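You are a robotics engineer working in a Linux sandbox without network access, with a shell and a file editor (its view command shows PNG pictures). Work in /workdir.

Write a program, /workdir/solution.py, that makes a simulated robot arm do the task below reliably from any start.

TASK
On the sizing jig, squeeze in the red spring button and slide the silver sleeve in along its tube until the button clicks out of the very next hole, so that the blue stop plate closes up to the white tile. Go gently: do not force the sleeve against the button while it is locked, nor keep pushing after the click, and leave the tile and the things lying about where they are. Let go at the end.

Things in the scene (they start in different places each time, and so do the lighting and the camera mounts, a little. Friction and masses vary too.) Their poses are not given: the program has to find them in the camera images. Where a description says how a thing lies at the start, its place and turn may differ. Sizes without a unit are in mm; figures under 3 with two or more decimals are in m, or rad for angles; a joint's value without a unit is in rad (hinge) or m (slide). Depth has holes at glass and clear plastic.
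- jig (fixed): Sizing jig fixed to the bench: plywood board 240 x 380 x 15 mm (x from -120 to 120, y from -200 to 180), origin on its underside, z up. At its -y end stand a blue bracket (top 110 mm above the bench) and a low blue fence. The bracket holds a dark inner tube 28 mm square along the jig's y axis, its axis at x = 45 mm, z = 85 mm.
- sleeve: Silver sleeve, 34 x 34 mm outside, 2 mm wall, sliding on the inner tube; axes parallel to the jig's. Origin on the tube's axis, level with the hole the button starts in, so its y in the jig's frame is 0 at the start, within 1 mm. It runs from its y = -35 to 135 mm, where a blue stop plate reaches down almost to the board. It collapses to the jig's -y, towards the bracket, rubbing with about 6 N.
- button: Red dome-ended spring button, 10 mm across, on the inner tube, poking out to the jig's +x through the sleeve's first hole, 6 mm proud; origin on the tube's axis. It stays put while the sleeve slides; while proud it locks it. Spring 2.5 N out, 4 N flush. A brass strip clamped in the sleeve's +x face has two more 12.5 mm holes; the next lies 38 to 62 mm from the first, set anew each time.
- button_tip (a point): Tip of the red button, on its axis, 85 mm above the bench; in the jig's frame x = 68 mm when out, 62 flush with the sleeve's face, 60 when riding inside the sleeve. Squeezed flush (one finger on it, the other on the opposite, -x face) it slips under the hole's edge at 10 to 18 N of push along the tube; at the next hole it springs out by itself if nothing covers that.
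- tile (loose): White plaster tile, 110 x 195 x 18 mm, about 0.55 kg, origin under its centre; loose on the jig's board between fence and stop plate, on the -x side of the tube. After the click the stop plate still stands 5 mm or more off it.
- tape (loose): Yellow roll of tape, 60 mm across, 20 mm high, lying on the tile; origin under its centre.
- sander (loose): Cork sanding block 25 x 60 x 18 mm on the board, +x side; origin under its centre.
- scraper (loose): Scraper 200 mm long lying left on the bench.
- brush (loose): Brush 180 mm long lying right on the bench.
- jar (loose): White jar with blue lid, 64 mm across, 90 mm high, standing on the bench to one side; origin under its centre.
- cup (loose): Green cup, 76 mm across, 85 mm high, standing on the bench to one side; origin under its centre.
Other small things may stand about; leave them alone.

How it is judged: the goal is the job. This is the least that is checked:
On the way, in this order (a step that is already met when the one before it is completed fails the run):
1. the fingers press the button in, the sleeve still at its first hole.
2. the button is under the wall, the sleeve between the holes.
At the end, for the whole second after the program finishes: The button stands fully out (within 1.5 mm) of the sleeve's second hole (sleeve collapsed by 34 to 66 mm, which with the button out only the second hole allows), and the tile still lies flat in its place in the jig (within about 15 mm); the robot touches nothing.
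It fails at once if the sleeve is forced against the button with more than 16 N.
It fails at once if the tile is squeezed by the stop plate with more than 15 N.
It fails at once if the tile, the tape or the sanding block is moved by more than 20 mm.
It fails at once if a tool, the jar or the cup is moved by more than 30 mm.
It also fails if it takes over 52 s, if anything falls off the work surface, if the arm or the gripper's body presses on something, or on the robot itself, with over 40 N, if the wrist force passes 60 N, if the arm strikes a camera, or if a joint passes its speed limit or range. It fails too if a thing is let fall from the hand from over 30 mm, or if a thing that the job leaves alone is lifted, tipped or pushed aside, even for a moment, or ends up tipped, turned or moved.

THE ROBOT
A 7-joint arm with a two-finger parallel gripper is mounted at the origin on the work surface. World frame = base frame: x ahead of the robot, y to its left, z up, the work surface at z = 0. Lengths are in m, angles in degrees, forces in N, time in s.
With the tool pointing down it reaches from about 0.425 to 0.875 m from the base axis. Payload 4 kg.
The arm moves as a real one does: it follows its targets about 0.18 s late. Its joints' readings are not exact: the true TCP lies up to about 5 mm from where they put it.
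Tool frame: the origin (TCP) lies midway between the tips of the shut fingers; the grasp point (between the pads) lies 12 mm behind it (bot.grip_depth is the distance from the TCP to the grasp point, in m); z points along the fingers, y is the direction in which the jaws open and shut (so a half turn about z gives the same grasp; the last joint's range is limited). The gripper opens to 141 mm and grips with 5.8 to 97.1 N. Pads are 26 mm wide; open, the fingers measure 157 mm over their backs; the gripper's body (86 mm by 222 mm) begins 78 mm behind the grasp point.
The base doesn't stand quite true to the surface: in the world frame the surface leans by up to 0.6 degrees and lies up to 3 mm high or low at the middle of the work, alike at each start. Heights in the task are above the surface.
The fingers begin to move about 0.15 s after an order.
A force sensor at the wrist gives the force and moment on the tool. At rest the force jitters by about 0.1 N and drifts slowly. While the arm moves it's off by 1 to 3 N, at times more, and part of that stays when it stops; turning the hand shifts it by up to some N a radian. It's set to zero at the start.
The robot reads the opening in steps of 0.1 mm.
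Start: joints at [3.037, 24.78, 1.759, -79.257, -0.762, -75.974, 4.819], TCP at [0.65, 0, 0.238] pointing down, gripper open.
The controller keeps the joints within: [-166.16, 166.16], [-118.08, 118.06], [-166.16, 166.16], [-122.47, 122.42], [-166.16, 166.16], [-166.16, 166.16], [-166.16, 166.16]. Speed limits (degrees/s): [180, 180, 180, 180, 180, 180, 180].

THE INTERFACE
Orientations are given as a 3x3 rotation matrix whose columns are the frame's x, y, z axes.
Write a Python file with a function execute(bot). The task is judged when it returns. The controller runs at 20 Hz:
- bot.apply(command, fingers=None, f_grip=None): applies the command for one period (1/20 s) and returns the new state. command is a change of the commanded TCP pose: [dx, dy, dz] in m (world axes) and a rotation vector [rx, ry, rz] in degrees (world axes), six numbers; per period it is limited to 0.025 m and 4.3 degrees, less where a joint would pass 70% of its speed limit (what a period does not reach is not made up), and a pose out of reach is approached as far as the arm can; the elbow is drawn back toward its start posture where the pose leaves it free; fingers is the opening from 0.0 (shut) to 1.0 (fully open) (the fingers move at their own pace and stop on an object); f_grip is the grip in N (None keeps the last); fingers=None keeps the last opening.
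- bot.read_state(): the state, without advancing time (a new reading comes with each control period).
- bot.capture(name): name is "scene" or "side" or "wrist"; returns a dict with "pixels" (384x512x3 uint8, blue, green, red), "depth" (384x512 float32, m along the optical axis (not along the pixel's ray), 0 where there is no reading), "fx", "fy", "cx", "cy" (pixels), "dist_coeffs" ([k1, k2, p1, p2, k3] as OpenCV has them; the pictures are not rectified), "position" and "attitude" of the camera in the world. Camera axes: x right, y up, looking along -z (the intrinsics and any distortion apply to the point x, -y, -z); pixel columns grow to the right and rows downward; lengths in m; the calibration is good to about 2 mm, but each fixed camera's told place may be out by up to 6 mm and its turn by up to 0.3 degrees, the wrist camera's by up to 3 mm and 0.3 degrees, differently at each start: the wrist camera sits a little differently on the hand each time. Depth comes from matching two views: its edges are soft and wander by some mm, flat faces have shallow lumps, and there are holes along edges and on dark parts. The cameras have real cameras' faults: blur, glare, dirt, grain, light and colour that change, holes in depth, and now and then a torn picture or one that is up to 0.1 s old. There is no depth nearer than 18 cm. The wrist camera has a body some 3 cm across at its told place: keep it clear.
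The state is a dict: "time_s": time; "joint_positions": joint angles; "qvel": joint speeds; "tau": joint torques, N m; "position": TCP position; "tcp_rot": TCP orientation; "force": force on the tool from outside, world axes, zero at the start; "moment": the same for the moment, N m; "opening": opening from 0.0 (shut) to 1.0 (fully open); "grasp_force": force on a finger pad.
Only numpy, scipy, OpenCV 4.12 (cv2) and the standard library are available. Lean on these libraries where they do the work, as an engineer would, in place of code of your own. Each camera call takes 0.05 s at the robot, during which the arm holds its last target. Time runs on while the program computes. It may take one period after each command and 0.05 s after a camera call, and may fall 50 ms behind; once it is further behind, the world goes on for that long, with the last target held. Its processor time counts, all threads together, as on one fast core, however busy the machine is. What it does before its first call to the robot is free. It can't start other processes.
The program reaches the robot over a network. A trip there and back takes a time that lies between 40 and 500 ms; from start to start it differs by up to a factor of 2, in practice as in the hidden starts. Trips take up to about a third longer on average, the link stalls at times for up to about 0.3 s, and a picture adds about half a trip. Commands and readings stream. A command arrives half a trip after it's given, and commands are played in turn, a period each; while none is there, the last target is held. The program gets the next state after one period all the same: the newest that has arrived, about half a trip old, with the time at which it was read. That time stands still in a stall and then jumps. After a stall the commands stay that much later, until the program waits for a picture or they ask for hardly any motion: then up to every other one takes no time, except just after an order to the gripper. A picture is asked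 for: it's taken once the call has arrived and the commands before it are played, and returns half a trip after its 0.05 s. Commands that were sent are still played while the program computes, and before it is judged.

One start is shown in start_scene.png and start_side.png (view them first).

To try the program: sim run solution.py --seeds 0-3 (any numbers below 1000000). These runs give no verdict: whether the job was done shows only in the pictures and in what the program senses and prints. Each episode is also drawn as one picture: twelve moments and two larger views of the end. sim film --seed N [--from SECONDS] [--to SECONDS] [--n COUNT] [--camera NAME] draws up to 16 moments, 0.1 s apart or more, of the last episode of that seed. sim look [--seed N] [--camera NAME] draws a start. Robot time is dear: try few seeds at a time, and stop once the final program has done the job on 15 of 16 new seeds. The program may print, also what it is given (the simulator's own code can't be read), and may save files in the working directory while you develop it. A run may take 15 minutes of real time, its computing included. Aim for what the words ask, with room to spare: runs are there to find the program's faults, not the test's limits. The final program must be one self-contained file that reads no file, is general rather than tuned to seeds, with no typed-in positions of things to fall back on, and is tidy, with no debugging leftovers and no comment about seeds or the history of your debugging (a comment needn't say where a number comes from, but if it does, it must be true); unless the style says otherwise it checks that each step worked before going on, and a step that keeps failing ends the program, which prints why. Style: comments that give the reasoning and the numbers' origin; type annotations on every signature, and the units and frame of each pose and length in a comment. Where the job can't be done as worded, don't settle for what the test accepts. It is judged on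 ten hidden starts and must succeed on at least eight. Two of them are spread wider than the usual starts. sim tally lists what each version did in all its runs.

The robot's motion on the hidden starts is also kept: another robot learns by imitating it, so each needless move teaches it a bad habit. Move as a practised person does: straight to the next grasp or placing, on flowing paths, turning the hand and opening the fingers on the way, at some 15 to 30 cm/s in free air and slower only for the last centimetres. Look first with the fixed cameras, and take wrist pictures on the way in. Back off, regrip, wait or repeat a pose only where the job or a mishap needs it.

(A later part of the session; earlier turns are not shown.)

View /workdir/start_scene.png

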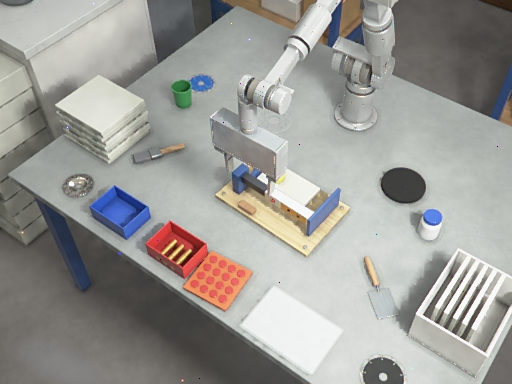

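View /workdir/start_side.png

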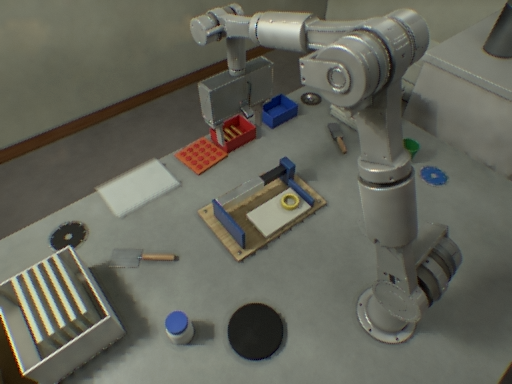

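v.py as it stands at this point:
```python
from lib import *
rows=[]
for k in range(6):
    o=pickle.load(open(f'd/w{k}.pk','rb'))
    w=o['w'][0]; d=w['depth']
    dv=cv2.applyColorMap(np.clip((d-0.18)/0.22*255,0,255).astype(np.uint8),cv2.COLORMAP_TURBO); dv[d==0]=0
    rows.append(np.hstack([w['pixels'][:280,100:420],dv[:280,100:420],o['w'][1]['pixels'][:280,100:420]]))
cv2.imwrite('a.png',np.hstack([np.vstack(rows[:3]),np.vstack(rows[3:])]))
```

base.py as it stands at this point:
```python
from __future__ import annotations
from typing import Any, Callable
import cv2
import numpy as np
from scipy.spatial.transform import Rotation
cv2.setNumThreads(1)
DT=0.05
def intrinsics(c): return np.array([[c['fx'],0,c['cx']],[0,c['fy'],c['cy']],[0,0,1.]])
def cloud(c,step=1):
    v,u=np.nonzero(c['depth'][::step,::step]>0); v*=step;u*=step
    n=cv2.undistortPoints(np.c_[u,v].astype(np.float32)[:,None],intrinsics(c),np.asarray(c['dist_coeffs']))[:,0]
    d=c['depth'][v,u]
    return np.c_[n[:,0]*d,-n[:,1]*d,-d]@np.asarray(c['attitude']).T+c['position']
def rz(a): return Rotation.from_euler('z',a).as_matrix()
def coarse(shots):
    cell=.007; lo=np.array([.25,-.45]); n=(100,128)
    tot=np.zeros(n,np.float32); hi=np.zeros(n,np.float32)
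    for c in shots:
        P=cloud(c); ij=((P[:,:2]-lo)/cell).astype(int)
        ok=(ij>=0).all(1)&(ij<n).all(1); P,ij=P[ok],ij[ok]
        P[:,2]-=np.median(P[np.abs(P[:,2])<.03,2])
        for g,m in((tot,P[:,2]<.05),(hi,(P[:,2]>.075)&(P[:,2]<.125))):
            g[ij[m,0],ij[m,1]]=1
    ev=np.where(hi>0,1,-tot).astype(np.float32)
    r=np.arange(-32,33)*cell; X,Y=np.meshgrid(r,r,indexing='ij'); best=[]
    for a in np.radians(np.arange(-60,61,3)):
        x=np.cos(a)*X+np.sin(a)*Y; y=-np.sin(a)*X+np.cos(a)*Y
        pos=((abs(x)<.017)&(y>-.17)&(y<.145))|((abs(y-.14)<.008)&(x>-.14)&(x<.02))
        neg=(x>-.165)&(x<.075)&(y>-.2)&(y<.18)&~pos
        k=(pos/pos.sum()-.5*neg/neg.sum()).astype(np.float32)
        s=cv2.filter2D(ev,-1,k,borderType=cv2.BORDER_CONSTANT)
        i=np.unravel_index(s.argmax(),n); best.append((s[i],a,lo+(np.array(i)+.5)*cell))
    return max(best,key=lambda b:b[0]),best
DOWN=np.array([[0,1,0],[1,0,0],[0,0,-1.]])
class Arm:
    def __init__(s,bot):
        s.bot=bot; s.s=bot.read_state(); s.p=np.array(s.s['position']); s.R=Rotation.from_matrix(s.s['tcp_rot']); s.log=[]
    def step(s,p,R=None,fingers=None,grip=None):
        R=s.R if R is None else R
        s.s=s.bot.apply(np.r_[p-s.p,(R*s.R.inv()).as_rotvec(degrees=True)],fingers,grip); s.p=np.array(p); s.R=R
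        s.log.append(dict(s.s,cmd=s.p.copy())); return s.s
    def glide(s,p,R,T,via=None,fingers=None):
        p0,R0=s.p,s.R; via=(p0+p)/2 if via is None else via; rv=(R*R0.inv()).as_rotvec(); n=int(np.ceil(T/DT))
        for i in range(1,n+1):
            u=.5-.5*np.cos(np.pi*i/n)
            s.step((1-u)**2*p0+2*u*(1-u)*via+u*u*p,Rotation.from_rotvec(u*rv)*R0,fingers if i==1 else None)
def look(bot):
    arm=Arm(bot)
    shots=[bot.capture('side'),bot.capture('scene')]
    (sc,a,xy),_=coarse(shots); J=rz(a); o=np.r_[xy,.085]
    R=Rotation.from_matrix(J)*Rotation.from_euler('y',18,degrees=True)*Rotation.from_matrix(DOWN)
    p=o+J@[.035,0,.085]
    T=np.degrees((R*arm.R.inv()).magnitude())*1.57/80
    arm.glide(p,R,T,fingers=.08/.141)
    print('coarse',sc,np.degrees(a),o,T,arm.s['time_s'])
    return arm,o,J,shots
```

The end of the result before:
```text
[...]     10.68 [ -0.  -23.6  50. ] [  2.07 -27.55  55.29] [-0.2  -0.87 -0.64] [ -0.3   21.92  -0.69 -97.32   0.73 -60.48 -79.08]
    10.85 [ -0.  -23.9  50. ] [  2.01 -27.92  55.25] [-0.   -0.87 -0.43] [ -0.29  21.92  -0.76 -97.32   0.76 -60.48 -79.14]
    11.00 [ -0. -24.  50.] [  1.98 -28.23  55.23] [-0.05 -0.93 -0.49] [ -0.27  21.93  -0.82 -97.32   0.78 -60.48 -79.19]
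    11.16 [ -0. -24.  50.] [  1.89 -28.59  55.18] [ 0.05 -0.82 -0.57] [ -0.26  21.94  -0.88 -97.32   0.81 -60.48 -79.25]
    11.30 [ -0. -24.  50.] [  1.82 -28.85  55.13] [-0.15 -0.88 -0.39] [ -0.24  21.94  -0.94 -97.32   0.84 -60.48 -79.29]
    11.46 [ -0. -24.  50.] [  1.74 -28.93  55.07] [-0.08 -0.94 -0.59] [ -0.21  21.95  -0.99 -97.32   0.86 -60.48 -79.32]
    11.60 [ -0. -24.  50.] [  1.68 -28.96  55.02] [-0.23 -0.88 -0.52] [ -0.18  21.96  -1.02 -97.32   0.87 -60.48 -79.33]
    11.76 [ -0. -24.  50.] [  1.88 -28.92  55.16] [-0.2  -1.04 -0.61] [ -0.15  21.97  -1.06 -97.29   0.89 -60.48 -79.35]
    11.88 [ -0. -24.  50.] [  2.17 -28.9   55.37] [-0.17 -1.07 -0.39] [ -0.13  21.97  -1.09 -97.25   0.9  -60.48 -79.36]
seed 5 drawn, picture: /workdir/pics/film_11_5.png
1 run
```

```bash
cd /workdir; cat >> base.py <<'E'
def project(c,P):
    Q=(P.reshape(-1,3)-c['position'])@np.asarray(c['attitude'])*[1,-1,-1]
    x,y=Q[:,0]/Q[:,2],Q[:,1]/Q[:,2]; k1,k2,p1,p2,k3=c['dist_coeffs']; r=x*x+y*y; g=1+r*(k1+r*(k2+r*k3))
    return np.c_[c['fx']*(x*g+2*p1*x*y+p2*(r+2*x*x))+c['cx'],c['fy']*(y*g+p1*(r+2*y*y)+2*p2*x*y)+c['cy']].reshape(P.shape[:-1]+(2,)).astype(np.float32)
def plan(c,o,J,xs,ys,z):
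    X,Y=np.meshgrid(xs,ys); uv=project(c,o+np.stack([X,Y,np.full_like(X,z)],-1)@J.T)
    return cv2.remap(c['pixels'].astype(np.float32),uv,None,cv2.INTER_LINEAR)
def depthfit(c,o,J):
    P=cloud(c)
    for it in range(2):
        Q=(P-o)@J; m=(abs(Q[:,0])<.04)&(Q[:,1]>-.02)&(Q[:,1]<.11)&(abs(Q[:,2]-.017)<.015); Q=Q[m]
        top=np.median(Q[:,2]); Q=Q[abs(Q[:,2]-top)<.004]
        mids=[];w=[]
        for y in np.arange(-.02,.11,.005):
            b=Q[(Q[:,1]>=y)&(Q[:,1]<y+.005)]
            if len(b)>50:
                l,h=np.percentile(b[:,0],[3,97]); mids.append((y+.0025,(l+h)/2)); w.append(h-l)
        mids=np.array(mids); from scipy.stats import theilslopes
        sl,ic=theilslopes(mids[:,1],mids[:,0],method='joint')[:2]
        pl=np.linalg.lstsq(np.c_[Q[:,:2],np.ones(len(Q))],Q[:,2],rcond=None)[0]
        o=o+J@[ic,0,top-.017]; J=J@rz(-np.arctan(sl))
    return o,J,np.median(w),np.degrees(pl[:2])
E
cat > v.py <<'E'
from base import *
import pickle
ims=[];im2=[]
for k in range(6):
    d=pickle.load(open(f'd/w{k}.pk','rb'))
    for i,w in enumerate(d['w']):
        o,J,wd,pl=depthfit(w,d['o'],d['J']); 
        Q=(cloud(w)-o)@J; b=Q[(Q[:,0]>.03)&(Q[:,0]<.07)&(abs(Q[:,1])<.12)]
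        print(k,(o*1e3).round(1),np.degrees(np.arctan2(J[1,0],J[0,0])).round(2),round(wd*1e3,1),pl.round(2),np.median(b[:,2]).round(4))
        if i<2:
            I=plan(w,o,J,np.arange(-30,30,.4)*1e-3,np.arange(150,-60,-.4)*1e-3,.017); I[::20,[32,117]]=(0,255,0); ims.append(I)
            I=plan(w,o,J,np.arange(-30,30,.4)*1e-3,np.arange(150,-60,-.4)*1e-3,0); I[::20,[117]]=(0,255,0); im2.append(I)
cv2.imwrite('a.png',np.vstack([np.hstack(ims),np.hstack(im2)]))
E
python3 v.py
```

View /workdir/a.png

```text
0 [583.6 -26.7  81.9] -10.33 32.3 [-0.84 -0.04] -0.0697
0 [583.7 -26.7  81.9] -10.3 32.1 [-0.92 -0.03] -0.0696
0 [583.5 -26.7  81.9] -10.2 32.3 [-0.98 -0.1 ] -0.0695
1 [549.1  78.3  85.9] -5.76 32.5 [-0.82 -0.13] -0.0696
1 [549.1  78.3  85.9] -5.89 32.3 [-0.94 -0.14] -0.0697
1 [549.1  78.3  85.9] -5.7 32.2 [-1.04 -0.1 ] -0.0696
2 [609.5 153.9  84.6] -12.57 32.3 [-0.95 -0.16] -0.0699
2 [609.6 153.9  84.7] -12.51 32.4 [-0.77 -0.24] -0.0699
2 [609.8 153.8  84.7] -12.39 32.5 [-0.87 -0.19] -0.0699
3 [605.1 -83.   82.1] -19.05 32.0 [-0.98 -0.19] -0.0695
3 [605. -83.  82.] -19.21 32.0 [-1.11 -0.1 ] -0.0694
3 [605.1 -83.   82. ] -19.16 32.3 [-0.91 -0.11] -0.0694
4 [545.7 -74.1  84.6] 12.54 32.1 [-1.08  0.1 ] -0.0695
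4 [545.7 -74.1  84.6] 12.67 32.1 [-0.73  0.17] -0.0694
4 [545.7 -74.1  84.6] 12.59 32.2 [-0.71  0.16] -0.0694
5 [632.4 190.7  85.2] 13.03 32.0 [-0.71 -0.08] -0.0698
5 [632.7 190.7  85.1] 13.17 32.3 [-0.82 -0.01] -0.0697
5 [632.5 190.7  85.2] 13.09 32.3 [-0.74 -0.05] -0.0698
[ WARN:0@1.729] global loadsave.cpp:1063 imwrite_ Unsupported depth image for selected encoder is fallbacked to CV_8U.
```

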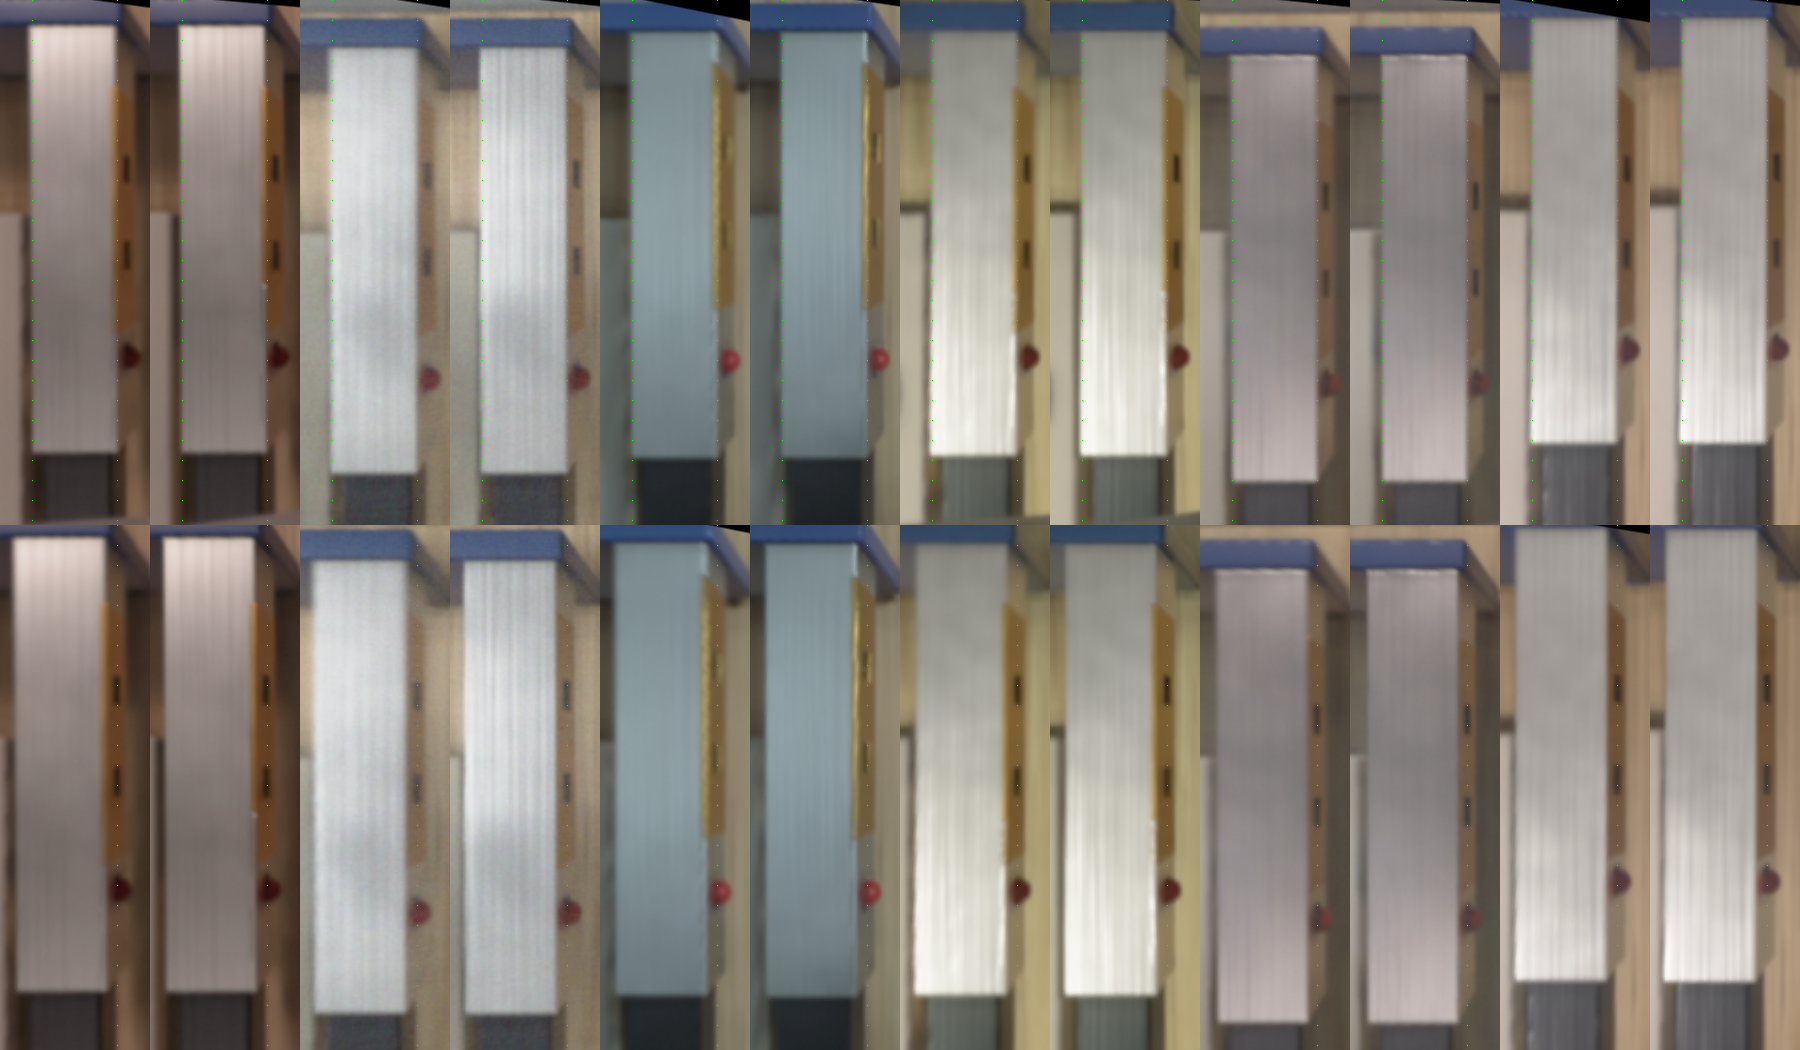

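```bash
cd /workdir; cat >> base.py <<'E'
from scipy import ndimage as ndi
def marks(c,o,J):
    px=.00025; xs=np.arange(.012,.026,px); ys=np.arange(-.04,.14,px)
    L=np.log(plan(c,o,J,xs,ys,0)+10)
    red=L[...,2]-2*L[...,1]+L[...,0]
    red=ndi.gaussian_filter(red,.002/px); red-=np.median(red[ys<.02]); red[ys>.03]=0
    i,j=np.unravel_index(red.argmax(),red.shape); pk=red[i,j]
    w=np.clip(red-pk/2,0,None)*(abs(ys-ys[i])<.008)[:,None]; yb=(w.sum(1)@ys)/w.sum()
    g=ndi.gaussian_filter1d(L[...,1:].mean(-1),.0008/px,axis=1)
    inner=ndi.uniform_filter1d(g,49,axis=0); side=ndi.uniform_filter1d(g,21,axis=0)
    dark=(np.roll(side,37,0)+np.roll(side,-37,0))/2-inner
    pair=(dark+np.roll(dark,-144,0))/2
    ok=((ys-yb>.035)&(ys-yb<.065))[:,None]&(abs(xs-.017)<.003)
    i,j2=np.unravel_index(np.where(ok,pair,-1).argmax(),pair.shape)
    s=np.where(ok,dark,-1)[:,j2].argmax(); s3=i+120+dark[i+120:i+170,j2].argmax()
    return yb,ys[i]-yb,dict(red=pk,xb=xs[j]*1e3,xh=xs[j2]*1e3,dark=pair[i,j2],single=(ys[s]-yb)*1e3,gap=(s3-s)*px*1e3,second=np.where(ok&(abs(ys-ys[i])>.008)[:,None],pair,-1).max())
E
cat > v.py <<'E'
from base import *
import pickle
for k in range(6):
    d=pickle.load(open(f'd/w{k}.pk','rb'))
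    for i,w in enumerate(d['w']):
        o,J,wd,pl=depthfit(w,d['o'],d['J']); yb,p,x=marks(w,o,J)
        print(k,round(yb*1e3,1),round(p*1e3,2),{k:round(float(v),2) for k,v in x.items()})
E
python3 v.py
sed -i 's/p=o+J@\[.035,0,.085\]/p=o+J@[.045,0,.085]/; s/euler(.y.,18/euler("y",20/; s/s.p=np.array(s.s\[.position.\]); s.R=Rotation.from_matrix(s.s\[.tcp_rot.\])/s.p=np.array([.65,0,.238]); s.R=Rotation.from_euler("x",np.pi)/' base.py
cat base.py - > probe.py <<'E'
import pickle,os
def execute(bot):
    arm,o,J,shots=look(bot)
    for i in range(3): arm.step(arm.p)
    w=bot.capture('wrist'); o,J,_,_=depthfit(w,o,J); yb,pitch,x=marks(w,o,J); o=o+J[:,1]*yb; print(pitch,x)
    arm.glide(o+[0,0,-.0115],Rotation.from_matrix(J@DOWN),1.2,via=o+[0,0,.07],fingers=.07/.141)
    n0=len(arm.log)
    for i in range(16): arm.step(arm.p)
    f0=arm.s['force']
    arm.step(arm.p,fingers=0,grip=15)
    for i in range(60):
        f=(arm.s['force']-f0)@J
        arm.step(arm.p+J[:,0]*np.clip(f[0]*2e-5,-2e-4,2e-4)*(i>25))
    arm.step(arm.p,grip=30)
    for i in range(10): arm.step(arm.p)
    y0=(arm.s['position']-o)@J[:,1]
    for i in range(500):
        f=(arm.s['force']-f0)@J; d=y0-(arm.s['position']-o)@J[:,1]
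        v=.012 if .008<d<pitch-.014 else .003
        if f[1]>(22 if d<.012 else 12): break
        arm.step(arm.p-J[:,1]*v*DT)
    for i in range(20): arm.step(arm.p)
    w2=bot.capture('wrist')
    arm.step(arm.p,fingers=.5)
    for i in range(20): arm.step(arm.p)
    w3=bot.capture('wrist')
    np.set_printoptions(precision=2,suppress=True,linewidth=200)
    for l in arm.log[n0::3]: print('%.2f'%l['time_s'],(l['cmd']-o)@J*1e3,(l['position']-o)@J*1e3,(l['force']-f0)@J,'%.1f %.1f'%(l['opening']*141,l['grasp_force']))
    cv2.imwrite('a.png',cv2.resize(np.hstack([x['pixels'][:280,100:420] for x in (w,w2,w3)]),None,fx=2,fy=2))
E
sim run probe.py --seeds 5
```

View /workdir/a.png

```text
0 4.1 43.63 {'red': 0.63, 'xb': 18.25, 'xh': 16.5, 'dark': 0.37, 'single': 43.13, 'gap': 37.0, 'second': 0.01}
0 3.9 43.84 {'red': 0.64, 'xb': 17.5, 'xh': 16.25, 'dark': 0.39, 'single': 43.34, 'gap': 37.0, 'second': -0.0}
0 3.8 43.9 {'red': 0.61, 'xb': 17.75, 'xh': 16.5, 'dark': 0.43, 'single': 43.65, 'gap': 36.75, 'second': 0.0}
1 -5.2 50.2 {'red': 0.44, 'xb': 17.25, 'xh': 16.5, 'dark': 0.2, 'single': 49.95, 'gap': 36.75, 'second': -0.0}
1 -5.2 50.68 {'red': 0.45, 'xb': 17.75, 'xh': 16.5, 'dark': 0.25, 'single': 50.18, 'gap': 37.0, 'second': 0.0}
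1 -5.1 50.55 {'red': 0.48, 'xb': 18.0, 'xh': 16.75, 'dark': 0.28, 'single': 50.05, 'gap': 37.0, 'second': 0.0}
2 3.1 53.87 {'red': 0.69, 'xb': 17.75, 'xh': 15.25, 'dark': 0.08, 'single': 53.37, 'gap': 38.0, 'second': 0.04}
2 3.1 54.37 {'red': 0.67, 'xb': 17.75, 'xh': 15.5, 'dark': 0.12, 'single': 53.62, 'gap': 37.75, 'second': 0.04}
2 3.0 54.26 {'red': 0.69, 'xb': 17.5, 'xh': 15.5, 'dark': 0.12, 'single': 53.76, 'gap': 37.25, 'second': 0.04}
3 3.5 44.22 {'red': 0.42, 'xb': 17.5, 'xh': 16.75, 'dark': 0.35, 'single': 43.97, 'gap': 36.5, 'second': 0.01}
3 3.4 44.38 {'red': 0.47, 'xb': 17.5, 'xh': 16.5, 'dark': 0.39, 'single': 44.13, 'gap': 36.5, 'second': 0.01}
3 3.5 44.24 {'red': 0.41, 'xb': 17.75, 'xh': 16.5, 'dark': 0.39, 'single': 43.99, 'gap': 36.75, 'second': 0.01}
4 -7.4 43.44 {'red': 0.34, 'xb': 19.5, 'xh': 16.75, 'dark': 0.25, 'single': 42.94, 'gap': 36.75, 'second': 0.01}
4 -7.3 43.32 {'red': 0.28, 'xb': 19.0, 'xh': 16.75, 'dark': 0.28, 'single': 42.82, 'gap': 36.75, 'second': 0.01}
4 -7.0 43.03 {'red': 0.28, 'xb': 19.0, 'xh': 16.75, 'dark': 0.28, 'single': 42.53, 'gap': 36.75, 'second': 0.0}
5 7.2 41.27 {'red': 0.32, 'xb': 17.5, 'xh': 16.75, 'dark': 0.31, 'single': 41.02, 'gap': 36.5, 'second': 0.02}
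5 6.9 41.57 {'red': 0.35, 'xb': 17.25, 'xh': 16.5, 'dark': 0.29, 'single': 41.32, 'gap': 36.5, 'second': 0.03}
5 6.9 41.58 {'red': 0.33, 'xb': 17.5, 'xh': 16.75, 'dark': 0.29, 'single': 41.33, 'gap': 36.75, 'second': 0.03}
seed 5: ran (25.07 s, 0.44 s of it while the program computed)
  peaks (forces smoothed over 0.04 s; joint_speed as a share of its limit): {'wrist_N': 25.7, 'joint_speed': 0.42}
  printed:
    coarse 1.3583494 -9.0 [ 0.5825 -0.0265  0.085 ] 1.6292212498944185 2.625
    0.04380064621343036 {'red': np.float32(0.6267622), 'xb': np.float64(17.750000000000007), 'xh': np.float64(16.500000000000004), 'dark': np.float32(0.5408597), 'single': np.float64(43.55064621343036), 'gap': np.float64(36.75), 'second': np.float32(0.005534172)}
    4.55 [  0.    0.  -11.5] [ 3.77  0.74 22.35] [-1.13 -0.78  0.29] 70.1 0.0
    4.72 [  0.    0.  -11.5] [0.63 1.18 1.08] [-0.29  0.12 -0.23] 70.1 0.0
    4.91 [  0.    0.  -11.5] [-0.09  0.85 -9.4 ] [-0.52  0.32 -0.77] 70.1 0.0
    5.05 [  0.    0.  -11.5] [  0.37  -0.04 -10.72] [-0.36  0.24 -0.  ] 70.1 0.0
    5.20 [  0.    0.  -11.5] [  0.4   -0.3  -10.77] [-0.17  0.11  0.27] 70.1 0.0
    5.33 [  0.    0.  -11.5] [ -0.07  -0.19 -10.74] [0. 0. 0.] 70.1 0.0
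    5.50 [  0.    0.  -11.5] [ -0.77  -0.23 -10.63] [0.07 0.06 0.13] 70.1 0.0
    5.63 [  0.    0.  -11.5] [ -1.32  -0.32 -10.55] [-0.04 -0.2   0.03] 70.1 0.0
    5.81 [  0.    0.  -11.5] [-0.99 -0.26 -9.9 ] [ 0.06 -0.32  0.44] 62.2 0.0
    5.96 [  0.    0.  -11.5] [  1.03  -0.04 -10.18] [ 2.81 -0.42 -0.34] 41.7 1.4
    6.10 [  0.    0.  -11.5] [ -0.02  -0.16 -10.29] [0.25 0.05 3.04] 34.2 15.0
    6.25 [  0.    0.  -11.5] [ -0.03  -0.16 -10.31] [ 0.34 -0.11  4.36] 34.2 15.0
    6.40 [  0.    0.  -11.5] [ -0.03  -0.15 -10.34] [-0.43 -0.1   6.32] 34.2 15.0
    6.55 [  0.    0.  -11.5] [ -0.03  -0.14 -10.32] [-0.72 -0.2   6.64] 34.2 15.0
    6.67 [  0.    0.  -11.5] [ -0.05  -0.17 -10.34] [-0.7  -0.24  6.72] 34.2 15.0
    6.82 [ -0.05  -0.   -11.5 ] [ -0.02  -0.14 -10.33] [-0.88 -0.09  6.89] 34.2 15.0
    7.00 [ -0.11  -0.   -11.5 ] [ -0.04  -0.14 -10.34] [-0.96 -0.13  6.97] 34.2 15.0
    7.14 [ -0.16  -0.   -11.5 ] [ -0.05  -0.13 -10.34] [-0.96 -0.21  6.86] 34.2 15.0
    7.30 [ -0.21   0.   -11.5 ] [ -0.02  -0.13 -10.33] [-0.65 -0.26  6.78] 34.2 15.0
    7.46 [ -0.25   0.   -11.5 ] [ -0.04  -0.15 -10.34] [-0.48 -0.24  6.49] 34.2 15.0
    7.61 [ -0.28   0.   -11.5 ] [ -0.05  -0.14 -10.34] [-0.27 -0.22  6.43] 34.2 15.0
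    7.73 [ -0.29  -0.   -11.5 ] [ -0.03  -0.14 -10.33] [-0.15 -0.08  6.18] 34.2 15.0
    7.88 [ -0.29  -0.   -11.5 ] [ -0.05  -0.16 -10.35] [ 0.06 -0.14  6.27] 34.2 15.0
    8.04 [ -0.29  -0.   -11.5 ] [ -0.05  -0.16 -10.33] [-0.11 -0.27  6.32] 34.2 15.0
    8.10 [ -0.3  -0.  -11.5] [ -0.05  -0.12 -10.34] [-0.05 -0.16  6.21] 34.2 15.0
    8.32 [ -0.31  -0.   -11.5 ] [ -0.05  -0.13 -10.34] [-0.32 -0.26  6.48] 34.2 15.0
    8.50 [ -0.31  -0.   -11.5 ] [ -0.04  -0.14 -10.33] [-0.25 -0.25  6.43] 34.2 15.0
    8.66 [ -0.31  -0.   -11.5 ] [ -0.02  -0.15 -10.31] [-0.55 -0.23  6.39] 34.2 15.0
    8.78 [ -0.31  -0.   -11.5 ] [ -0.05  -0.15 -10.33] [-0.3  -0.31  6.73] 34.1 30.0
    8.95 [ -0.31  -0.   -11.5 ] [ -0.04  -0.13 -10.34] [-0.47 -0.3   6.88] 34.1 30.0
    9.11 [ -0.31  -0.45 -11.5 ] [ -0.02  -0.12 -10.32] [-0.39 -0.2   6.86] 34.1 30.0
    9.22 [ -0.31  -0.9  -11.5 ] [ -0.04  -0.15 -10.32] [-0.44 -0.44  6.83] 34.1 30.0
    9.28 [ -0.31  -1.35 -11.5 ] [ -0.04  -0.16 -10.34] [-0.49 -0.39  6.88] 34.1 30.0
    9.55 [ -0.31  -1.8  -11.5 ] [ -0.06  -0.15 -10.35] [-0.63  0.4   6.94] 34.1 30.0
    9.70 [ -0.31  -2.25 -11.5 ] [ -0.05  -0.16 -10.35] [-0.47  0.88  6.89] 34.1 30.0
    9.85 [ -0.31  -2.7  -11.5 ] [ -0.04  -0.16 -10.34] [-0.48  1.39  7.03] 34.1 30.0
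    9.98 [ -0.31  -3.15 -11.5 ] [ -0.03  -0.16 -10.32] [-0.47  1.86  6.89] 34.1 30.0
    10.13 [ -0.31  -3.6  -11.5 ] [ -0.05  -0.15 -10.34] [-0.37  2.5   6.9 ] 34.1 29.9
    10.29 [ -0.31  -4.05 -11.5 ] [ -0.05  -0.18 -10.34] [-0.55  2.93  6.73] 34.1 29.9
    10.40 [ -0.31  -4.5  -11.5 ] [ -0.06  -0.17 -10.34] [-0.48  3.35  6.67] 34.1 29.9
    10.60 [ -0.31  -4.95 -11.5 ] [ -0.05  -0.17 -10.33] [-0.52  4.07  6.68] 34.1 29.9
    10.73 [ -0.31  -5.4  -11.5 ] [ -0.04  -0.14 -10.33] [-0.39  4.57  6.79] 34.1 29.9
    10.91 [ -0.31  -5.85 -11.5 ] [ -0.05  -0.18 -10.34] [-0.6   5.11  6.54] 34.1 29.9
    11.06 [ -0.31  -6.3  -11.5 ] [ -0.04  -0.2  -10.32] [-0.49  5.53  6.79] 34.1 29.9
    11.21 [ -0.31  -6.75 -11.5 ] [ -0.04  -0.15 -10.35] [-0.59  6.15  6.85] 34.1 29.9
    11.33 [ -0.31  -7.2  -11.5 ] [ -0.05  -0.22 -10.34] [-0.57  6.5   6.99] 34.1 29.9
    11.50 [ -0.31  -7.65 -11.5 ] [ -0.03  -0.25 -10.33] [-0.91  7.02  6.95] 34.1 29.9
    11.64 [ -0.31  -8.1  -11.5 ] [ -0.03  -0.28 -10.34] [-0.98  7.59  7.33] 34.1 29.9
    11.77 [ -0.31  -8.55 -11.5 ] [ -0.04  -0.29 -10.35] [-1.15  8.09  7.28] 34.1 29.9
    11.93 [ -0.31  -9.   -11.5 ] [ -0.05  -0.32 -10.36] [-1.23  8.34  7.42] 34.1 29.9
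    12.08 [ -0.31  -9.45 -11.5 ] [ -0.05  -0.38 -10.36] [-1.22  8.87  7.43] 34.1 29.9
    12.25 [ -0.31  -9.9  -11.5 ] [ -0.02  -0.39 -10.34] [-1.26  9.28  7.51] 34.1 29.9
    12.38 [ -0.31 -10.35 -11.5 ] [ -0.03  -0.43 -10.34] [-1.45  9.48  7.59] 34.1 29.9
    12.55 [ -0.31 -10.8  -11.5 ] [ -0.03  -0.45 -10.35] [-1.39  9.76  7.52] 34.1 29.9
    12.70 [ -0.31 -11.25 -11.5 ] [ -0.03  -0.56 -10.35] [-1.44 10.21  7.44] 34.1 29.9
    12.86 [ -0.31 -11.7  -11.5 ] [ -0.03  -0.73 -10.35] [-1.54 10.06  7.62] 34.1 29.9
    13.01 [ -0.31 -12.15 -11.5 ] [ -0.03  -1.08 -10.36] [-1.41  9.86  7.16] 34.1 29.9
    13.15 [ -0.31 -12.6  -11.5 ] [ -0.02  -1.09 -10.35] [-1.53 10.3   7.2 ] 34.1 29.9
    13.29 [ -0.31 -13.05 -11.5 ] [ -0.02  -1.41 -10.34] [-1.33 10.07  6.63] 34.1 29.9
    13.40 [ -0.31 -13.5  -11.5 ] [  0.    -1.43 -10.34] [-1.25 10.17  6.67] 34.1 29.9
    13.59 [ -0.31 -13.95 -11.5 ] [ -0.    -1.88 -10.35] [-1.46  9.95  6.47] 34.1 29.9
    13.75 [ -0.31 -14.4  -11.5 ] [  0.01  -2.15 -10.33] [-1.09  9.81  6.34] 34.1 29.9
    13.90 [ -0.31 -14.85 -11.5 ] [ -0.    -2.8  -10.34] [-1.26  9.98  5.78] 34.1 29.9
    14.03 [ -0.31 -15.3  -11.5 ] [ -0.    -3.05 -10.33] [-1.4  10.09  5.9 ] 34.1 29.9
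    14.20 [ -0.31 -15.75 -11.5 ] [  0.01  -3.21 -10.34] [-1.42 10.62  6.01] 34.1 29.9
    14.35 [ -0.31 -16.2  -11.5 ] [  0.    -3.27 -10.35] [-1.46 11.16  6.16] 34.1 29.9
    14.48 [ -0.31 -16.65 -11.5 ] [  0.01  -3.3  -10.35] [-1.46 11.39  6.62] 34.1 29.9
    14.62 [ -0.31 -17.1  -11.5 ] [  0.    -3.35 -10.36] [-1.64 12.22  6.88] 34.1 29.9
    14.81 [ -0.31 -17.55 -11.5 ] [  0.01  -3.62 -10.36] [-1.99 12.18  7.27] 34.1 29.9
    14.95 [ -0.31 -18.   -11.5 ] [  0.02  -4.84 -10.35] [-1.43 10.15  5.95] 34.1 29.9
    15.09 [ -0.31 -18.45 -11.5 ] [  0.06  -7.41 -10.33] [-1.28  7.55  3.58] 34.1 29.9
    15.23 [ -0.31 -19.8  -11.5 ] [  0.08  -8.7  -10.33] [-1.37  6.86  4.83] 34.1 29.9
    15.40 [ -0.31 -21.6  -11.5 ] [  0.06  -9.36 -10.36] [-1.19  6.83  4.42] 34.1 29.9
    15.56 [ -0.31 -23.4  -11.5 ] [  0.06 -10.12 -10.36] [-1.55  7.08  4.13] 34.1 29.9
    15.69 [ -0.31 -25.2  -11.5 ] [  0.08 -11.09 -10.35] [-1.3   7.23  4.05] 34.1 29.9
    15.83 [ -0.31 -27.   -11.5 ] [  0.1  -12.64 -10.34] [-1.37  7.07  3.76] 34.1 29.9
    16.01 [ -0.31 -28.8  -11.5 ] [  0.16 -14.78 -10.35] [-3.35  7.1   4.18] 34.1 29.9
    16.15 [ -0.31 -30.6  -11.5 ] [  0.19 -16.49 -10.35] [-4.57  6.88  4.83] 34.1 29.9
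    16.29 [ -0.31 -32.4  -11.5 ] [  0.21 -18.29 -10.37] [-4.53  7.23  5.88] 34.1 29.9
    16.44 [ -0.31 -34.2  -11.5 ] [  0.22 -20.24 -10.4 ] [-5.18  7.09  7.02] 34.1 29.9
    16.59 [ -0.31 -36.   -11.5 ] [  0.25 -22.13 -10.41] [-5.54  7.35  7.93] 34.1 29.9
    16.75 [ -0.31 -37.8  -11.5 ] [  0.29 -24.15 -10.41] [-6.27  7.14  9.6 ] 34.1 29.9
    16.90 [ -0.31 -39.6  -11.5 ] [  0.31 -25.99 -10.43] [-6.5   7.04 10.62] 34.1 29.9
    17.04 [ -0.31 -41.4  -11.5 ] [  0.33 -27.75 -10.46] [-6.77  7.13 11.71] 34.1 29.9
    17.18 [ -0.31 -43.2  -11.5 ] [  0.35 -29.49 -10.47] [-6.83  7.22 12.38] 34.1 29.9
    17.34 [ -0.31 -44.1  -11.5 ] [  0.38 -31.53 -10.47] [-7.34  6.98 13.61] 34.1 29.9
    17.50 [ -0.31 -44.55 -11.5 ] [  0.38 -33.81 -10.51] [-7.36  7.   13.86] 34.1 30.0
    17.65 [ -0.31 -45.   -11.5 ] [  0.41 -35.35 -10.51] [-8.28  6.84 14.82] 34.1 30.0
    17.79 [ -0.31 -45.45 -11.5 ] [  0.44 -36.46 -10.52] [-8.13  7.07 15.22] 34.1 30.0
    17.94 [ -0.31 -45.9  -11.5 ] [  0.44 -37.51 -10.52] [-7.68  6.2  14.99] 34.1 30.0
    18.09 [ -0.31 -46.35 -11.5 ] [  0.45 -38.37 -10.53] [-7.15  5.41 15.09] 34.1 30.0
    18.26 [ -0.31 -46.8  -11.5 ] [  0.46 -39.53 -10.51] [-7.3   4.63 14.78] 34.1 30.0
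    18.40 [ -0.31 -47.25 -11.5 ] [  0.47 -41.27 -10.5 ] [-6.23  1.8  13.58] 34.1 30.0
    18.55 [ -0.31 -47.7  -11.5 ] [  0.46 -42.06 -10.51] [-6.2   3.5  13.44] 34.1 30.0
    18.70 [ -0.31 -48.15 -11.5 ] [  0.48 -42.14 -10.51] [-6.6   4.72 13.95] 34.1 30.0
    18.85 [ -0.31 -48.6  -11.5 ] [  0.45 -42.2  -10.53] [-6.89  5.56 14.22] 34.1 30.0
    18.95 [ -0.31 -49.05 -11.5 ] [  0.46 -42.24 -10.52] [-7.09  6.12 14.31] 34.1 30.0
    19.15 [ -0.31 -49.5  -11.5 ] [  0.48 -42.72 -10.51] [-7.38  6.02 14.52] 34.1 30.0
    19.28 [ -0.31 -49.95 -11.5 ] [  0.48 -43.11 -10.52] [-7.07  6.15 15.08] 34.1 30.0
    19.45 [ -0.31 -50.4  -11.5 ] [  0.49 -43.65 -10.53] [-7.19  6.1  15.62] 34.1 30.0
    19.60 [ -0.31 -50.85 -11.5 ] [  0.49 -44.08 -10.54] [-7.14  5.99 15.69] 34.1 30.0
    19.72 [ -0.31 -51.3  -11.5 ] [  0.5  -44.42 -10.53] [-7.19  6.02 15.95] 34.1 30.0
    19.89 [ -0.31 -51.75 -11.5 ] [  0.48 -44.78 -10.56] [-7.45  6.68 16.33] 34.1 30.0
    20.05 [ -0.31 -52.2  -11.5 ] [  0.5  -44.83 -10.55] [-7.72  7.48 16.9 ] 34.1 30.0
    20.18 [ -0.31 -52.65 -11.5 ] [  0.5  -44.88 -10.55] [-7.77  8.16 17.1 ] 34.1 30.0
    20.35 [ -0.31 -53.1  -11.5 ] [  0.5  -44.93 -10.56] [-7.76  8.93 17.18] 34.1 30.0
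    20.48 [ -0.31 -53.55 -11.5 ] [  0.5  -44.94 -10.56] [-7.81  9.89 18.01] 34.1 30.0
    20.64 [ -0.31 -54.   -11.5 ] [  0.52 -44.97 -10.56] [-7.96 10.47 18.36] 34.1 30.0
    20.81 [ -0.31 -54.45 -11.5 ] [  0.5  -44.99 -10.57] [-8.04 11.33 18.68] 34.1 30.0
    20.95 [ -0.31 -54.9  -11.5 ] [  0.5  -45.05 -10.57] [-8.07 12.07 19.2 ] 34.1 30.0
    21.09 [ -0.31 -54.9  -11.5 ] [  0.5  -45.06 -10.59] [-8.12 12.7  19.52] 34.1 30.0
    21.26 [ -0.31 -54.9  -11.5 ] [  0.5  -45.07 -10.6 ] [-8.58 13.26 20.32] 34.1 30.0
    21.38 [ -0.31 -54.9  -11.5 ] [  0.49 -45.08 -10.6 ] [-8.47 13.12 20.73] 34.1 30.0
    21.54 [ -0.31 -54.9  -11.5 ] [  0.51 -45.1  -10.6 ] [-8.6  13.24 20.77] 34.1 30.0
    21.70 [ -0.31 -54.9  -11.5 ] [  0.52 -45.08 -10.59] [-8.74 13.12 20.88] 34.1 30.0
    21.85 [ -0.31 -54.9  -11.5 ] [  0.51 -45.09 -10.58] [-8.86 13.3  21.09] 34.1 30.0
    22.36 [ -0.31 -54.9  -11.5 ] [  0.51 -45.08 -10.58] [-8.68 13.09 19.52] 34.1 30.0
    22.48 [ -0.31 -54.9  -11.5 ] [  0.51 -45.06 -10.6 ] [-8.65 13.15 19.68] 34.1 30.0
    22.65 [ -0.31 -54.9  -11.5 ] [  0.82 -46.79 -11.33] [0.28 1.16 0.46] 35.7 0.0
    22.77 [ -0.31 -54.9  -11.5 ] [  1.88 -56.57 -11.9 ] [ 0.41 -2.45 -1.22] 50.7 0.0
    22.94 [ -0.31 -54.9  -11.5 ] [ -0.46 -56.33 -12.35] [-0.36 -0.13 -0.31] 69.1 0.0
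    23.11 [ -0.31 -54.9  -11.5 ] [ -1.   -55.15 -12.21] [ 0.21 -0.15 -0.22] 70.5 0.0
    23.24 [ -0.31 -54.9  -11.5 ] [ -0.96 -54.33 -11.58] [-0.27  0.17  0.14] 70.5 0.0
seed 5 drawn, picture: /workdir/pics/film_12_5.png
1 run
```

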